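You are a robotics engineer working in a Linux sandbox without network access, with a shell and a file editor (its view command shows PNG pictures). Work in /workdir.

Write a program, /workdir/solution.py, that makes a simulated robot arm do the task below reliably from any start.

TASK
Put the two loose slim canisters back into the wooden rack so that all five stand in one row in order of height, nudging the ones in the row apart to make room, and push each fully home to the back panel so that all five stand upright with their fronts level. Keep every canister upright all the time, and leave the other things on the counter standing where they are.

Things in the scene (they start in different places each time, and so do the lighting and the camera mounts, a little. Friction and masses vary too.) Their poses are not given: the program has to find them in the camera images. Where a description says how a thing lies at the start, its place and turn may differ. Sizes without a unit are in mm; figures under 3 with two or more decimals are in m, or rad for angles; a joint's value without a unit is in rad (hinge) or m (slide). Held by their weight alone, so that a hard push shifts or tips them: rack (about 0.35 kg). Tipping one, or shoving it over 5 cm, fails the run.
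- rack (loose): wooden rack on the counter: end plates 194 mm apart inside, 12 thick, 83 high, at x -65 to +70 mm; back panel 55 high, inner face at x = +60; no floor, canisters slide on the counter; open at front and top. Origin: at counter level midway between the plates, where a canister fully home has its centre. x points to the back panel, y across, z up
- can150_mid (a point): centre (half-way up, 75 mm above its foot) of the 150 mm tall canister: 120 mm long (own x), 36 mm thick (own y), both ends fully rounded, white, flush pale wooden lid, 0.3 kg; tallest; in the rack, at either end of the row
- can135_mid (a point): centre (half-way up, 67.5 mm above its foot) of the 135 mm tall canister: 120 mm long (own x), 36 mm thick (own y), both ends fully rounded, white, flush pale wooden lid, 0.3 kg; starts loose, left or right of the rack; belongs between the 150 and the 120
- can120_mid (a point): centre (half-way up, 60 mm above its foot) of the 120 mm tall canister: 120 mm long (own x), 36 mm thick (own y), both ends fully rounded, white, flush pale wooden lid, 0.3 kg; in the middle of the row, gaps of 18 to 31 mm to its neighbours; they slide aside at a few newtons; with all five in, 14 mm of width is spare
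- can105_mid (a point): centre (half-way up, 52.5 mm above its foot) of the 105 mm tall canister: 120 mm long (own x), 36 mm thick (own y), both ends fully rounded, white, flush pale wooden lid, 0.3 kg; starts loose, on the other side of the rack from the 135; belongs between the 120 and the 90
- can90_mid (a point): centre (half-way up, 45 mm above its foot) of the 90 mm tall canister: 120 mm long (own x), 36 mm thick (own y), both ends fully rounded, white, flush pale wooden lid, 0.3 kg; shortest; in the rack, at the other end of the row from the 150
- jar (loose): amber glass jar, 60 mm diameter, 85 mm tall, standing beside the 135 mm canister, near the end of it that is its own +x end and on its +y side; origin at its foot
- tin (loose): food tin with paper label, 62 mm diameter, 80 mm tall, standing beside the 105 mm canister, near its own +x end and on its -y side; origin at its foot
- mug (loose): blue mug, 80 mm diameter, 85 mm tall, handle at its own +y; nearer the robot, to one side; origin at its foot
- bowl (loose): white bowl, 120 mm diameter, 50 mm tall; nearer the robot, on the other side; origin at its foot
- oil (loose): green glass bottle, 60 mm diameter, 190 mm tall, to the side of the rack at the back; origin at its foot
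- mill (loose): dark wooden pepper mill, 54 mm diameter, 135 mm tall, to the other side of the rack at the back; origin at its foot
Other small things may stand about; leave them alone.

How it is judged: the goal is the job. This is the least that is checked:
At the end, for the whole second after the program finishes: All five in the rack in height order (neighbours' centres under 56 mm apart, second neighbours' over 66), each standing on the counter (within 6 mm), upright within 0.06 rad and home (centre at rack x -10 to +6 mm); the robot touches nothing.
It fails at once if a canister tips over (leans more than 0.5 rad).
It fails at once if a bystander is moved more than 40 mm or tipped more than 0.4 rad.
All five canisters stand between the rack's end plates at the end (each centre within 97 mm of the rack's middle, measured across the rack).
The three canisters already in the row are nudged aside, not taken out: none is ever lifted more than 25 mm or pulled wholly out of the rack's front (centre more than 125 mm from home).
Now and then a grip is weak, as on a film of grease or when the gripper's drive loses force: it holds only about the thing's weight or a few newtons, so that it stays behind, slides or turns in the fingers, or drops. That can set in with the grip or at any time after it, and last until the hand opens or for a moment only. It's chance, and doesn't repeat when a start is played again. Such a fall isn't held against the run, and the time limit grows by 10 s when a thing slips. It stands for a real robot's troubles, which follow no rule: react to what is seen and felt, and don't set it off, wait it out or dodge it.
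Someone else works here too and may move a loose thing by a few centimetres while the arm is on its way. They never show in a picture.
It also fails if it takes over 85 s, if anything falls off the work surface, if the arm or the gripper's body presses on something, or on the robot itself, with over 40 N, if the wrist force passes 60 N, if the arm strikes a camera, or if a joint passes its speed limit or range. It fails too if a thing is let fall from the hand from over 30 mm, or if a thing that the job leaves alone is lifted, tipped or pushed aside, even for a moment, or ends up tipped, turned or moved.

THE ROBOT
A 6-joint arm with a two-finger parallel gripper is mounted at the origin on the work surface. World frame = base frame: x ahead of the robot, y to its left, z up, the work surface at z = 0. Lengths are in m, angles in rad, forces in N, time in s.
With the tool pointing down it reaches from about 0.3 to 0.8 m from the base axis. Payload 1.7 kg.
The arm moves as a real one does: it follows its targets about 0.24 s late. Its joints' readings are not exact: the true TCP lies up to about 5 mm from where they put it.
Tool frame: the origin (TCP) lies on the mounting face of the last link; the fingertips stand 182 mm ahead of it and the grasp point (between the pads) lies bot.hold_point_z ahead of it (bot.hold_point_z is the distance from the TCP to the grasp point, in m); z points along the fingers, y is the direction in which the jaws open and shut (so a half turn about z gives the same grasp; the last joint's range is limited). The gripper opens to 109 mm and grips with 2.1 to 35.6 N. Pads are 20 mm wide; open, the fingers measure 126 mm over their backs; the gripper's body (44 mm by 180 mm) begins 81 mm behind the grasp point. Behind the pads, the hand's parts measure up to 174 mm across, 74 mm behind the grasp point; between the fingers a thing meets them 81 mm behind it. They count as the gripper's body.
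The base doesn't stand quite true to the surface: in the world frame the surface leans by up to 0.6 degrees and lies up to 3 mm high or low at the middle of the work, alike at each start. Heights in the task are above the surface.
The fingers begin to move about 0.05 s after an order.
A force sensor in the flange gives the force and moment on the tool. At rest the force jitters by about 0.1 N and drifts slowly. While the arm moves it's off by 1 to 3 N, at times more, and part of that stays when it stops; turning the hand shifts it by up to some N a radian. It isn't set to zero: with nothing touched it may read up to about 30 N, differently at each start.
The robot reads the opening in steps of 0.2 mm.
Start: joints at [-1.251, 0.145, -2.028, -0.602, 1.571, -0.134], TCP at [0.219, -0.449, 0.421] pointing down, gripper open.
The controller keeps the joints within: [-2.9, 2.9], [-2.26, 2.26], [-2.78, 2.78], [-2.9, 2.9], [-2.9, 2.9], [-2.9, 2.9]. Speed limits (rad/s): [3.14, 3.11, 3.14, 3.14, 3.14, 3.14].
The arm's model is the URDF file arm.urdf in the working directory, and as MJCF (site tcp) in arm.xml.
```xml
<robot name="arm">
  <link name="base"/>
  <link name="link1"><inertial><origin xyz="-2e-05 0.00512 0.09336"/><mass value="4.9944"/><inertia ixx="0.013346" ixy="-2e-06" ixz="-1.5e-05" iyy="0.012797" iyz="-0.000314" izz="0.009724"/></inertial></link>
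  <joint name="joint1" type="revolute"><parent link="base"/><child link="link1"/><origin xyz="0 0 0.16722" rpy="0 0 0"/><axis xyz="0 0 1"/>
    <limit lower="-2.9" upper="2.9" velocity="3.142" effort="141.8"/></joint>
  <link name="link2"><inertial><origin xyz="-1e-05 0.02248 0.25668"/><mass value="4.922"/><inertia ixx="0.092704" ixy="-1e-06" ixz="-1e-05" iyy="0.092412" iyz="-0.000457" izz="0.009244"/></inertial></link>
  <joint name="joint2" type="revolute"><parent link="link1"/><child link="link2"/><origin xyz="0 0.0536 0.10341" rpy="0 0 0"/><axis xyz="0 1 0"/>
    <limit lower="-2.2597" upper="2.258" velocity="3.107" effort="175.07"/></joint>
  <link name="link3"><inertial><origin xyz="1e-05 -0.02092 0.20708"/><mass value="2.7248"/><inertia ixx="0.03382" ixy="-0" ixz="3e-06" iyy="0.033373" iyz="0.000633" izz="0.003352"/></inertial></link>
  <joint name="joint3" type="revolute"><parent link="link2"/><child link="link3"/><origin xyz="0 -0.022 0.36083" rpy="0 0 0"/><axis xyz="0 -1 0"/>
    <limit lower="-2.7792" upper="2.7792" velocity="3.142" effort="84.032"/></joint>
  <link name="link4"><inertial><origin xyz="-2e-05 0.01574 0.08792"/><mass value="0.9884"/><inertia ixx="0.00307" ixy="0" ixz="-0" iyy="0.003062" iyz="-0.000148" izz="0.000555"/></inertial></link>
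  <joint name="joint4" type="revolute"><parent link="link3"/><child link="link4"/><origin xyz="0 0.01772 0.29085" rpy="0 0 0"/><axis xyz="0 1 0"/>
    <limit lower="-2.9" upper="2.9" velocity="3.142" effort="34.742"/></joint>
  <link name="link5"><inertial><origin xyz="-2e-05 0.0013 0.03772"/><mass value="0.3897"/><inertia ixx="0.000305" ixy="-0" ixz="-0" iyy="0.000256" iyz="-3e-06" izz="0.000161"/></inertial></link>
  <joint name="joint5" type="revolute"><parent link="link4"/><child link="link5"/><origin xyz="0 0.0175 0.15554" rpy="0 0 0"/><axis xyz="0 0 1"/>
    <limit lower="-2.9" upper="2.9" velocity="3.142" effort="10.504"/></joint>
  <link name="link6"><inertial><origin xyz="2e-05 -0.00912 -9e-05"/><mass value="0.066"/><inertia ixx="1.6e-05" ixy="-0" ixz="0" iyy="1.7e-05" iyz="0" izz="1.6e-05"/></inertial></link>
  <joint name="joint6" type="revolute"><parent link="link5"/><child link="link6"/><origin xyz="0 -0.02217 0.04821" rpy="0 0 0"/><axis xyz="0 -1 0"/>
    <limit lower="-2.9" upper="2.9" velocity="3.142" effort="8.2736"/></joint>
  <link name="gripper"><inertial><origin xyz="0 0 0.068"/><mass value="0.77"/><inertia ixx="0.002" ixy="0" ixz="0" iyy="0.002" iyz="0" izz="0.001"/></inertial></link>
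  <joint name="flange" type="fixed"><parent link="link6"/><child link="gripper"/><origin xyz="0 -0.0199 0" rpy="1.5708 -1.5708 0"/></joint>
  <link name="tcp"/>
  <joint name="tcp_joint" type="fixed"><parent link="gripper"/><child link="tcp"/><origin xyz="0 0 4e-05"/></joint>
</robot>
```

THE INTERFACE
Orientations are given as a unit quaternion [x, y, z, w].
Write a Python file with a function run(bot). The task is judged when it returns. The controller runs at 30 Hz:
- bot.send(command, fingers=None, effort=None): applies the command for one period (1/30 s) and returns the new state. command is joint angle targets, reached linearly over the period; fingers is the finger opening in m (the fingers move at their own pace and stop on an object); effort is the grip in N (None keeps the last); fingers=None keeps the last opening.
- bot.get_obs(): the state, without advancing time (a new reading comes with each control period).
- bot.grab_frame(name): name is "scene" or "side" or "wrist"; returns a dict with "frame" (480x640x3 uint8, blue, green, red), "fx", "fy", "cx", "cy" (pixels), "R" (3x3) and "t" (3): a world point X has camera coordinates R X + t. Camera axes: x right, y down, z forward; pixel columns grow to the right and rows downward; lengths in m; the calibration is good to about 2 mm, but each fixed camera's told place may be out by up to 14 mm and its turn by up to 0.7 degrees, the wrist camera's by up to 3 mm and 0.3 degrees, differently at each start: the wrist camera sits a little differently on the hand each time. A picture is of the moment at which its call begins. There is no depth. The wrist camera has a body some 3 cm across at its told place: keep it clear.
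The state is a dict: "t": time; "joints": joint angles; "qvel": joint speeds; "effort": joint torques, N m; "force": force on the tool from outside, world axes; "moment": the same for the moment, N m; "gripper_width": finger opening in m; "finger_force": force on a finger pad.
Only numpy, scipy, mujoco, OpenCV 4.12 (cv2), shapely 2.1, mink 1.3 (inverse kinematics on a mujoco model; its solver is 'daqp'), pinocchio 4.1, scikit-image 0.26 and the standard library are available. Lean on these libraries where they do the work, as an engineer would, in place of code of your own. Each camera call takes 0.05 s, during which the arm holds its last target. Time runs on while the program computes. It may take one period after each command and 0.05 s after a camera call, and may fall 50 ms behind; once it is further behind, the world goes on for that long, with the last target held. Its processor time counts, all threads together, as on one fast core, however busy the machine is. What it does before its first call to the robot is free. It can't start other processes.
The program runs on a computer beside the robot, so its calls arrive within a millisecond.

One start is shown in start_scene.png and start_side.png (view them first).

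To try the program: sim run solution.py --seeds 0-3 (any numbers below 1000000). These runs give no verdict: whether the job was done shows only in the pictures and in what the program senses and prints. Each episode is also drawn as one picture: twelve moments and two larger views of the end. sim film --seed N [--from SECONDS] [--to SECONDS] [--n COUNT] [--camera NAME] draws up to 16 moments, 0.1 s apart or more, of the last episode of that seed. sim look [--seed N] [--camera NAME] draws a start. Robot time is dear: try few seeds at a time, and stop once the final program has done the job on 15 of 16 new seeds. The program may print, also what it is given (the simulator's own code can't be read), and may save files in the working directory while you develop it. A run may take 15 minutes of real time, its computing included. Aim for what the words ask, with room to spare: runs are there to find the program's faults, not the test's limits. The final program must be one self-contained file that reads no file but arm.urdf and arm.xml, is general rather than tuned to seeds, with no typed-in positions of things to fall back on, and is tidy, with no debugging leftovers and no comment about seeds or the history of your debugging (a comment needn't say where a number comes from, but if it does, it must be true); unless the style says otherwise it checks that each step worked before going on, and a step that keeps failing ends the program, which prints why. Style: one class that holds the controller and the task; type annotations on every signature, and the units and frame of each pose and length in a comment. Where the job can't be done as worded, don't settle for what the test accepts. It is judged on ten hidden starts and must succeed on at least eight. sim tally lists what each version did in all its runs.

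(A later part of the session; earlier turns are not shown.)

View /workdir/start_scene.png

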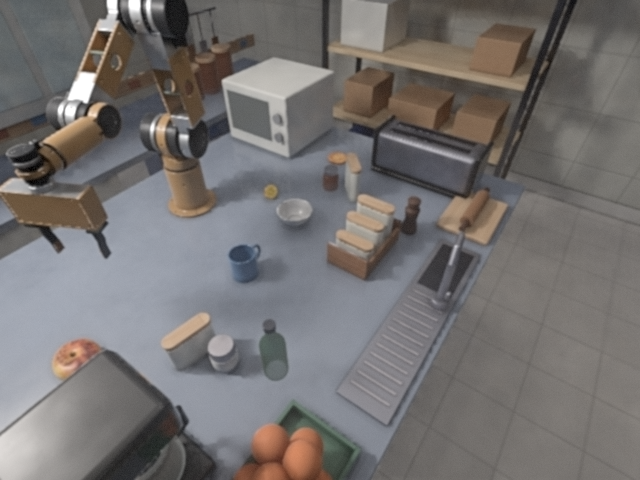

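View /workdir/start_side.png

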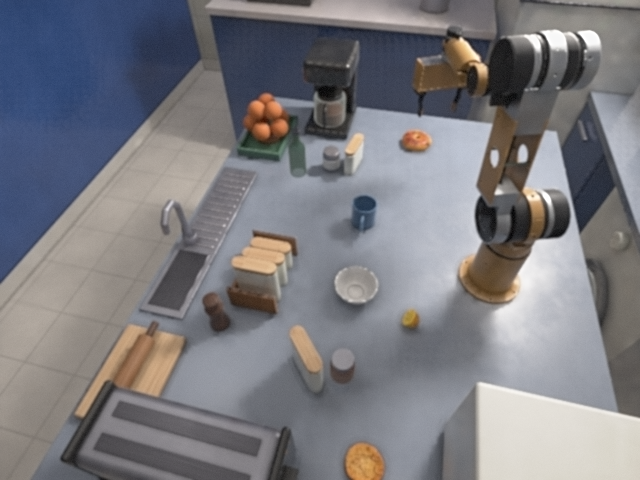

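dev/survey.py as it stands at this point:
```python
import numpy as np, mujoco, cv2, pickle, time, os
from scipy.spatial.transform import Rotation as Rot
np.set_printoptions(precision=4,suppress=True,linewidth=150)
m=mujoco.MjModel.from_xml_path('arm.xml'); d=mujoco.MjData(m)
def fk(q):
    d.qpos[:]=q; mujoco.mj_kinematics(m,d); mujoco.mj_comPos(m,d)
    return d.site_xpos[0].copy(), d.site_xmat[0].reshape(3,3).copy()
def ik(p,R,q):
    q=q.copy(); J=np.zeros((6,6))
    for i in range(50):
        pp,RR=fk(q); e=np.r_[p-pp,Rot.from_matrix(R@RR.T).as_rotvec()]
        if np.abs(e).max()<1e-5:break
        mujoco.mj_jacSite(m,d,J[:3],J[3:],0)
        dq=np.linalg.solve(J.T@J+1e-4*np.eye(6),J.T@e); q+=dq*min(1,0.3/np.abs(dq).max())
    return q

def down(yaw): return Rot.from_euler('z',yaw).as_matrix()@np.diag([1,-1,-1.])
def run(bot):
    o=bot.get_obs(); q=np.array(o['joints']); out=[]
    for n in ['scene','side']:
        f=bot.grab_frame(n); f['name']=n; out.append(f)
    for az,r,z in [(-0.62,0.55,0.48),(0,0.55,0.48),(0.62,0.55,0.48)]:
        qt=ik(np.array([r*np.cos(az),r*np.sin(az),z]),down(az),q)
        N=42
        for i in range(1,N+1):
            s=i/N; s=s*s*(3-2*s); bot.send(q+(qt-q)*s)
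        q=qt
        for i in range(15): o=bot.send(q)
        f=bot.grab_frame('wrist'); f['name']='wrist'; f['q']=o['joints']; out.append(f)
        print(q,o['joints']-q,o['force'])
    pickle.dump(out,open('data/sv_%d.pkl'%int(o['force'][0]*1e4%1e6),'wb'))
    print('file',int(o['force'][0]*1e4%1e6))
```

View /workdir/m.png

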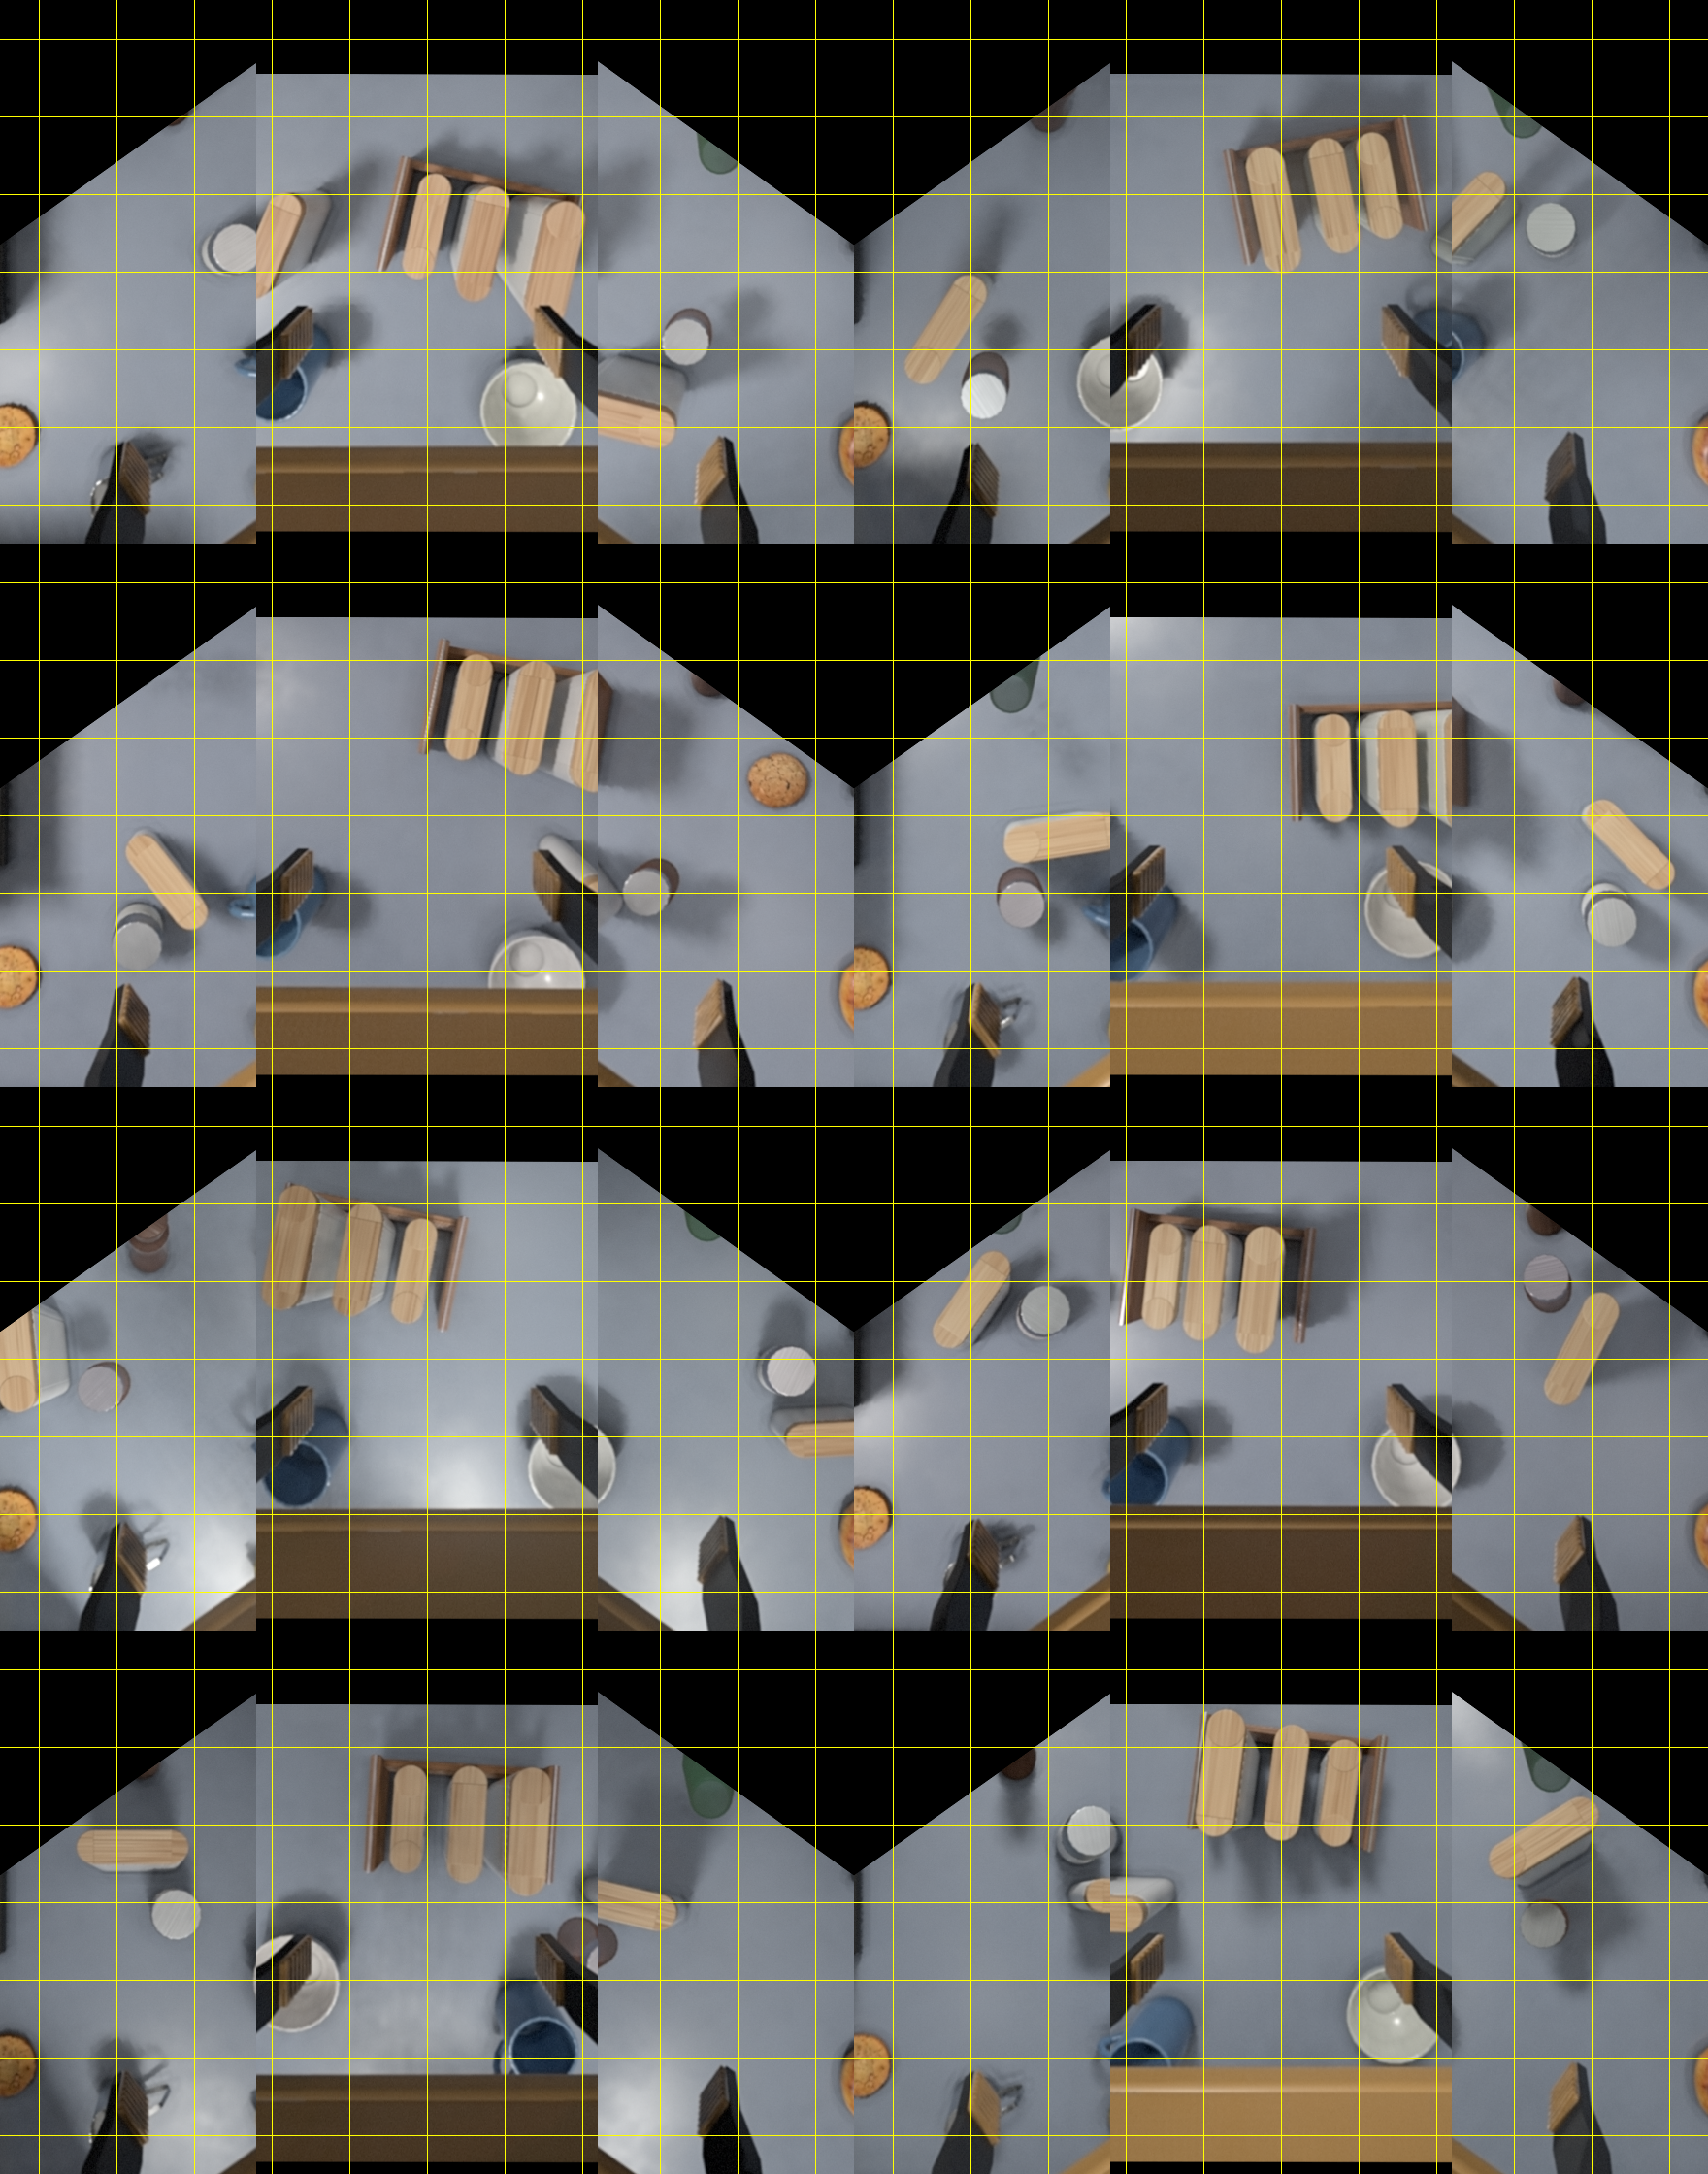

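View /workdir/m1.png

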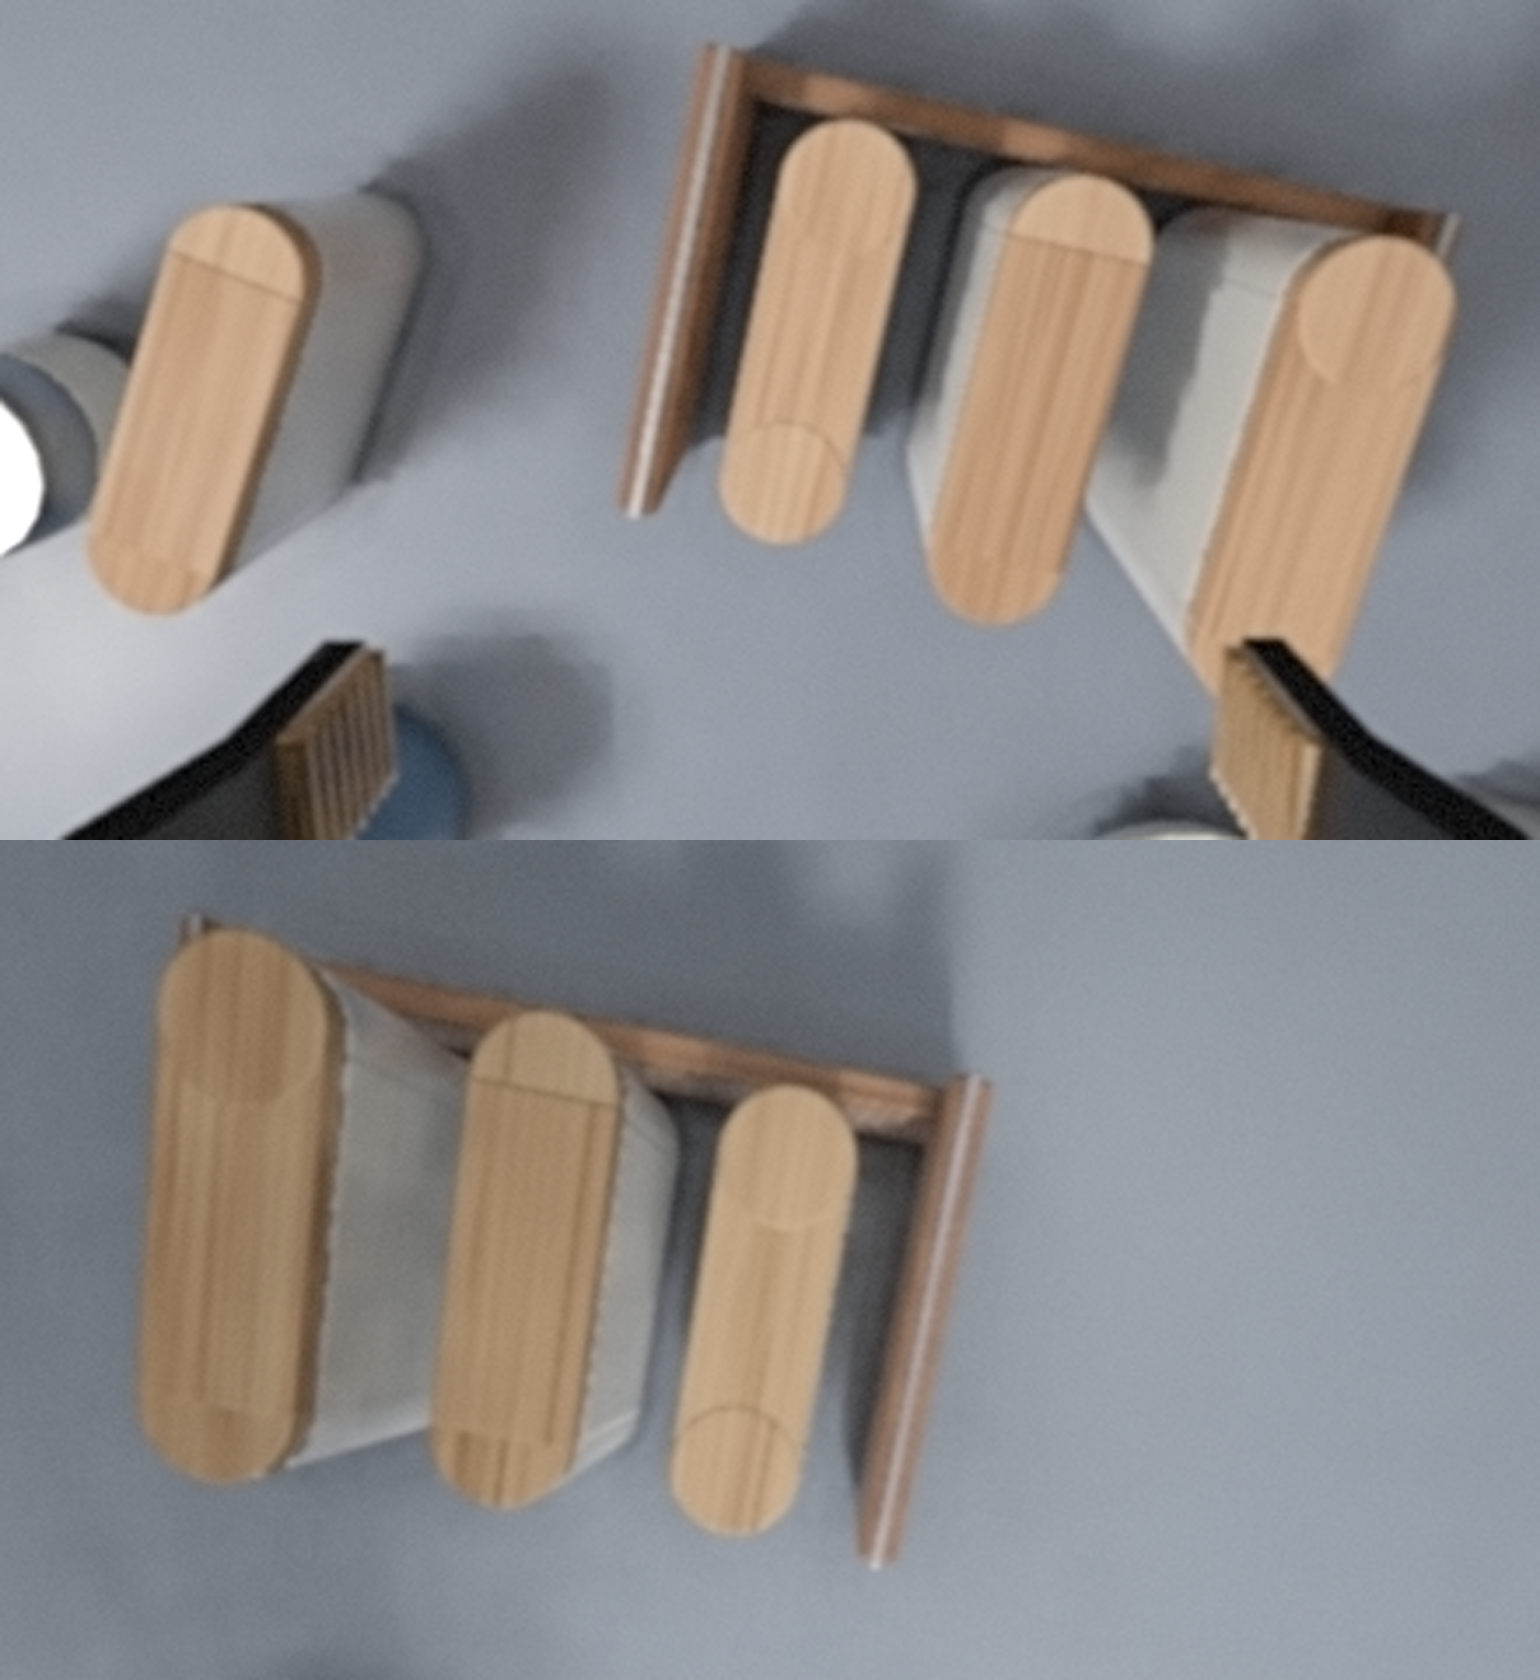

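```bash
cd /workdir; cat > dev/col.py <<'E'
import cv2,numpy as np,pickle
rows=[]
for i in (0,1,4,6):
    f=pickle.load(open(f'data/s{i}.pkl','rb'))[3]['frame'].astype(np.float32)
    f=cv2.GaussianBlur(f,(0,0),1.0)
    b,g,r=cv2.split(f)
    l=np.log(f+8)
    u=l[...,2]-l[...,0]; v=l[...,1]-(l[...,0]+l[...,2])/2
    print(np.median(u),np.median(v))
    cm=lambda a,lo,hi: cv2.applyColorMap(np.clip((a-lo)/(hi-lo)*255,0,255).astype(np.uint8),cv2.COLORMAP_TURBO)
    rows.append(np.hstack([cm(r-b,-40,100),cm(u-np.median(u),-0.3,0.3),cm(v-np.median(v),-0.1,0.1)]))
cv2.imwrite('m.png',np.vstack(rows))
E
python dev/col.py
```

View /workdir/m.png

```text
-0.08656025 -0.009962559
-0.09465718 -0.008264542
-0.10214853 -0.004269123
-0.11073065 -0.008042097
```

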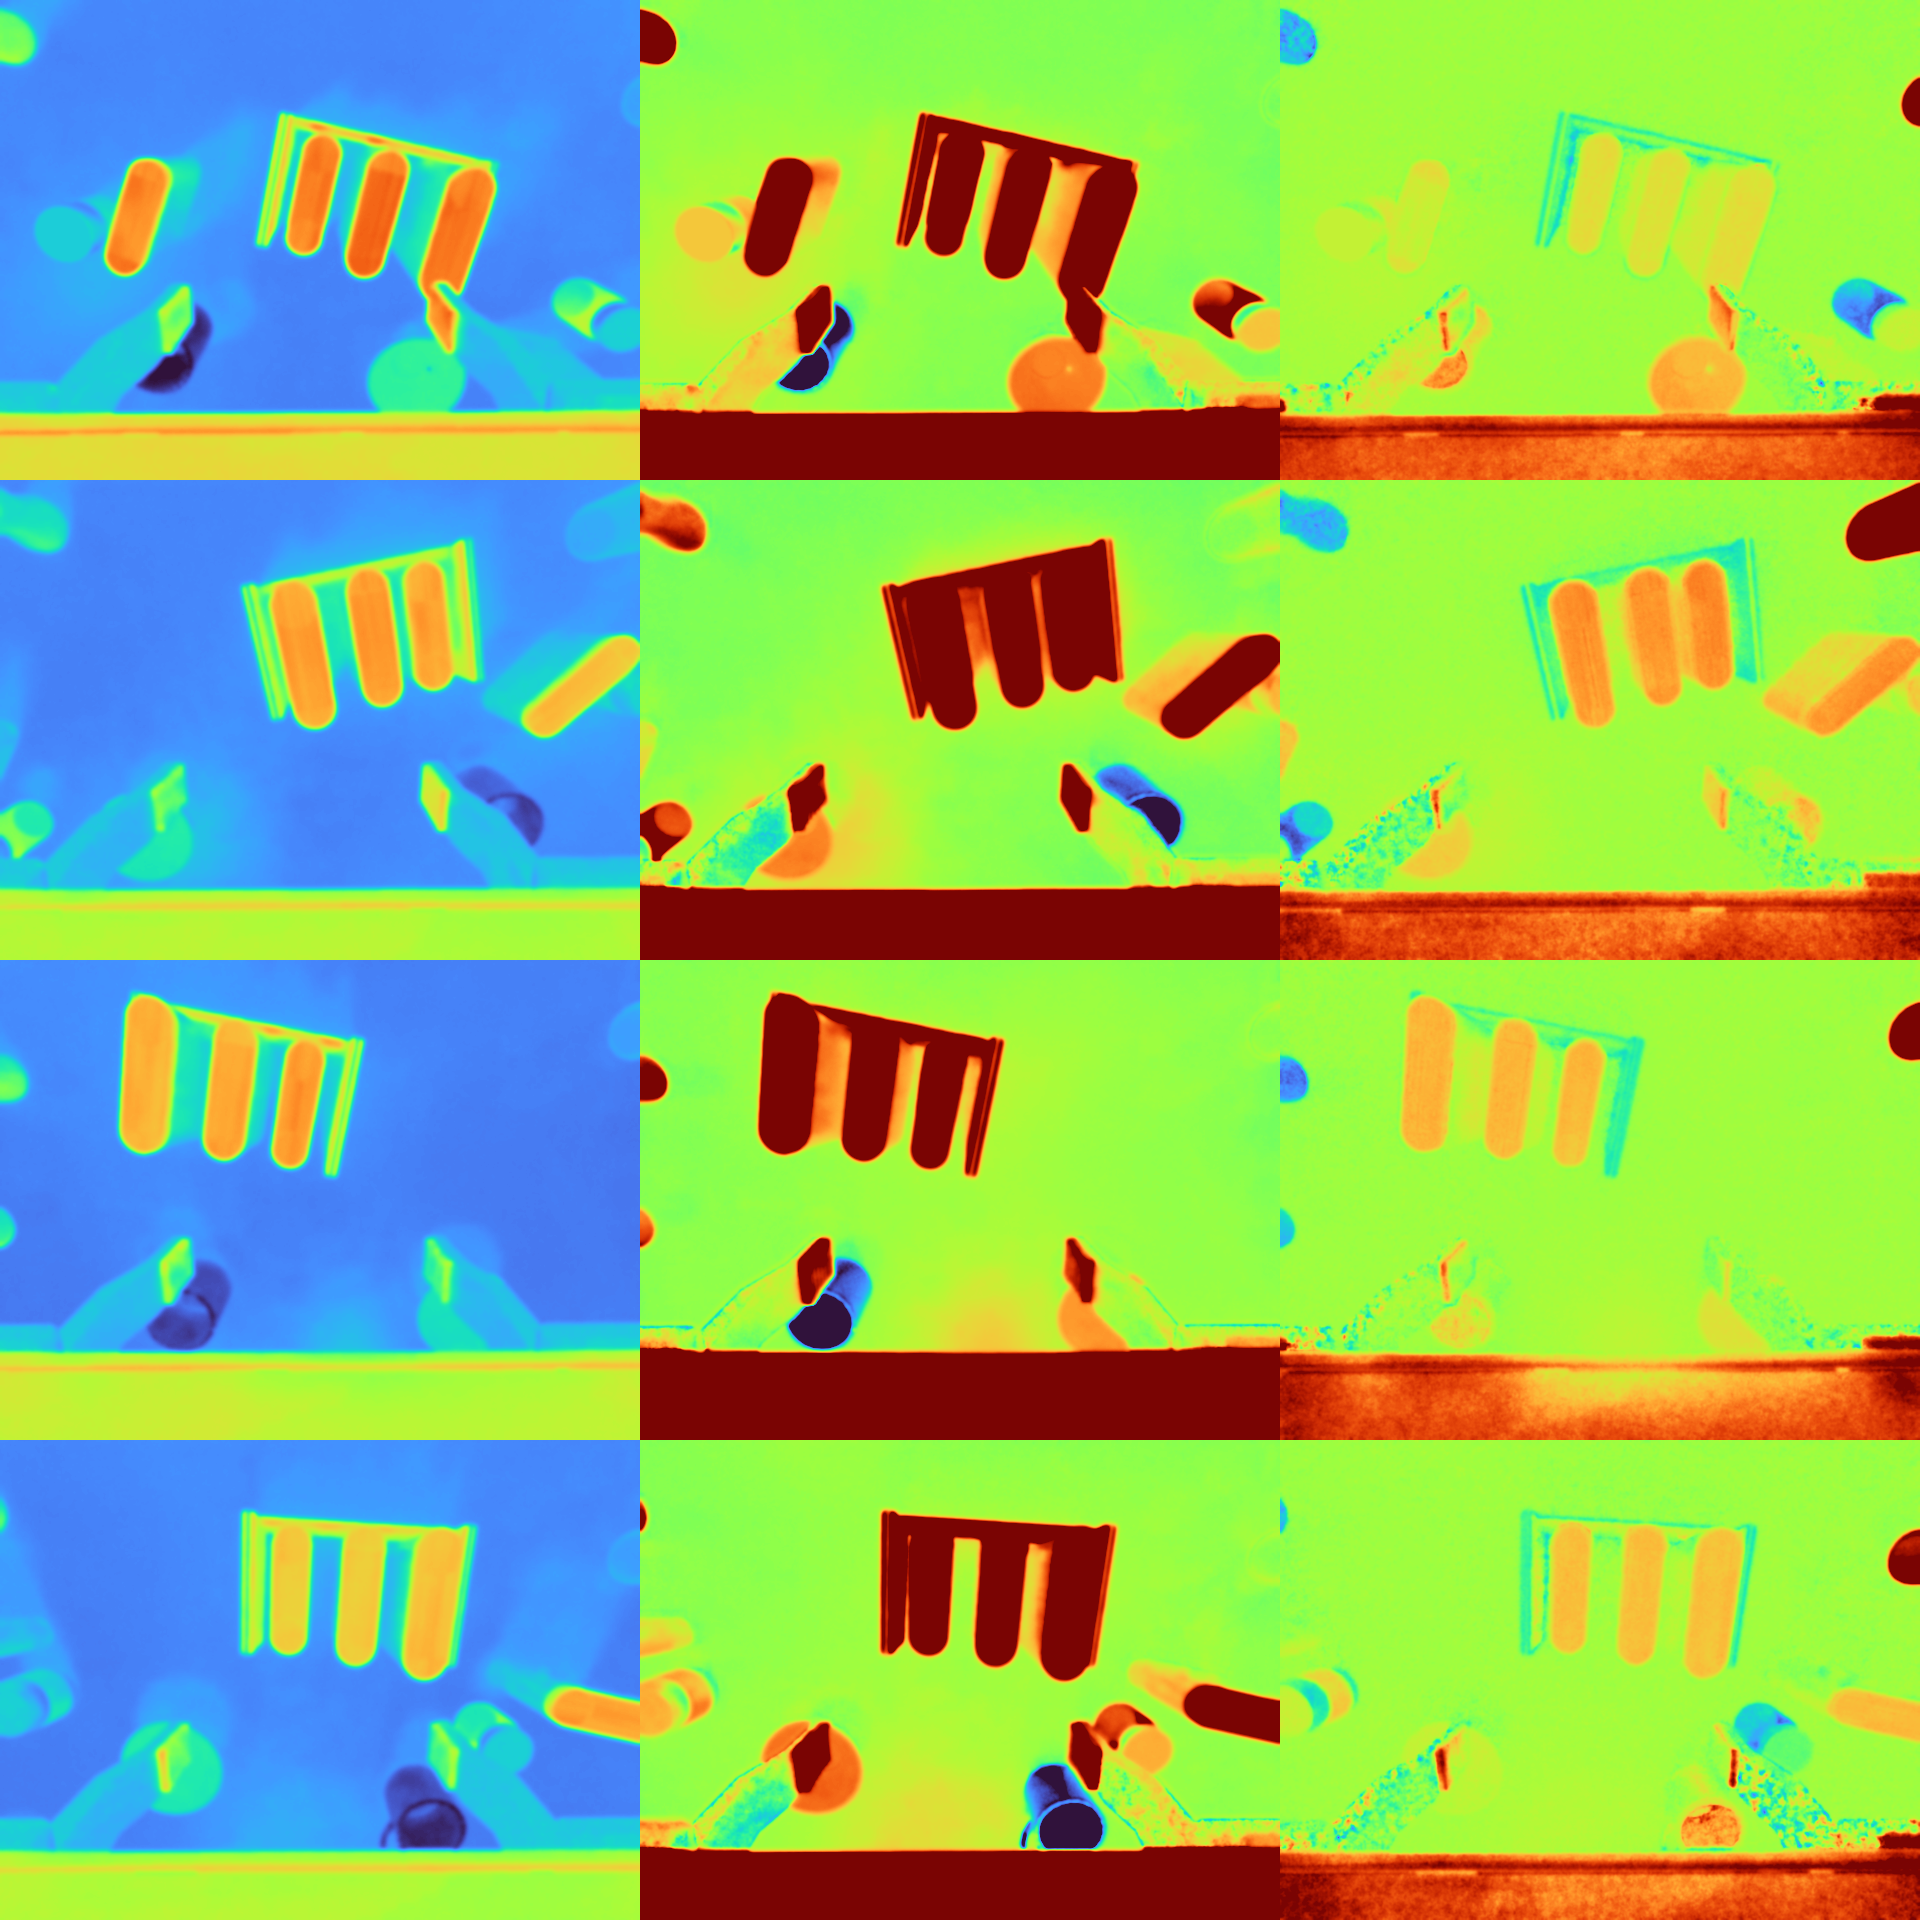

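```bash
cd /workdir; cat > dev/fing.py <<'E'
import sys; sys.path.insert(0,'dev')
from survey import *
ims=[]
for i in range(8):
    f=pickle.load(open(f'data/s{i}.pkl','rb'))[4]
    p,R=fk(f['q']); Rc=np.array(f['R']);t=np.array(f['t'])
    Rt=Rc@R; tt=Rc@p+t
    print(i,-Rt.T@tt,Rt[2],f['fx'],f['cx'],f['cy'])
    K=np.array([[f['fx'],0,f['cx']],[0,f['fy'],f['cy']],[0,0,1]])
    res=0.00025
    A=np.array([[0,0,0.010],[res,0,-0.11],[0,res,0.07]])
    H=K@(Rt@A+np.outer(tt,[0,0,1]))
    im=cv2.warpPerspective(f['frame'],H,(880,520),flags=cv2.INTER_CUBIC|cv2.WARP_INVERSE_MAP)
    im=(255*(im/255.)**0.6).astype(np.uint8)
    for y in (-0.0745,-0.063,-0.0545,0.0545,0.063,0.0745): cv2.line(im,(int((y+.11)/res),0),(int((y+.11)/res),600),(0,255,255),1)
    for z in (0.182,0.162,0.142,0.122,0.102): cv2.line(im,(0,int((z-.07)/res)),(900,int((z-.07)/res)),(0,255,255),1)
    ims.append(im)
cv2.imwrite('m.png',np.vstack([np.hstack(ims[i:i+2]) for i in range(0,6,2)]))
E
python dev/fing.py
```

View /workdir/m.png

```text
0 [0.0701 0.0047 0.0205] [-0.2521 -0.0009  0.9677] 375.87202387933263 317.8586680376805 238.44883920071683
1 [0.0701 0.0047 0.0205] [-0.2521 -0.0009  0.9677] 375.87202387933263 317.8586680376805 238.44883920071683
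2 [0.0701 0.0047 0.0205] [-0.2521 -0.0009  0.9677] 375.87202387933263 317.8586680376805 238.44883920071683
3 [0.0701 0.0047 0.0205] [-0.2521 -0.0009  0.9677] 375.87202387933263 317.8586680376805 238.44883920071683
4 [0.0701 0.0047 0.0205] [-0.2521 -0.0009  0.9677] 375.87202387933263 317.8586680376805 238.44883920071683
5 [0.0701 0.0047 0.0205] [-0.2521 -0.0009  0.9677] 375.87202387933263 317.8586680376805 238.44883920071683
6 [0.0701 0.0047 0.0205] [-0.2521 -0.0009  0.9677] 375.87202387933263 317.8586680376805 238.44883920071683
7 [0.0701 0.0047 0.0205] [-0.2521 -0.0009  0.9677] 375.87202387933263 317.8586680376805 238.44883920071683
```

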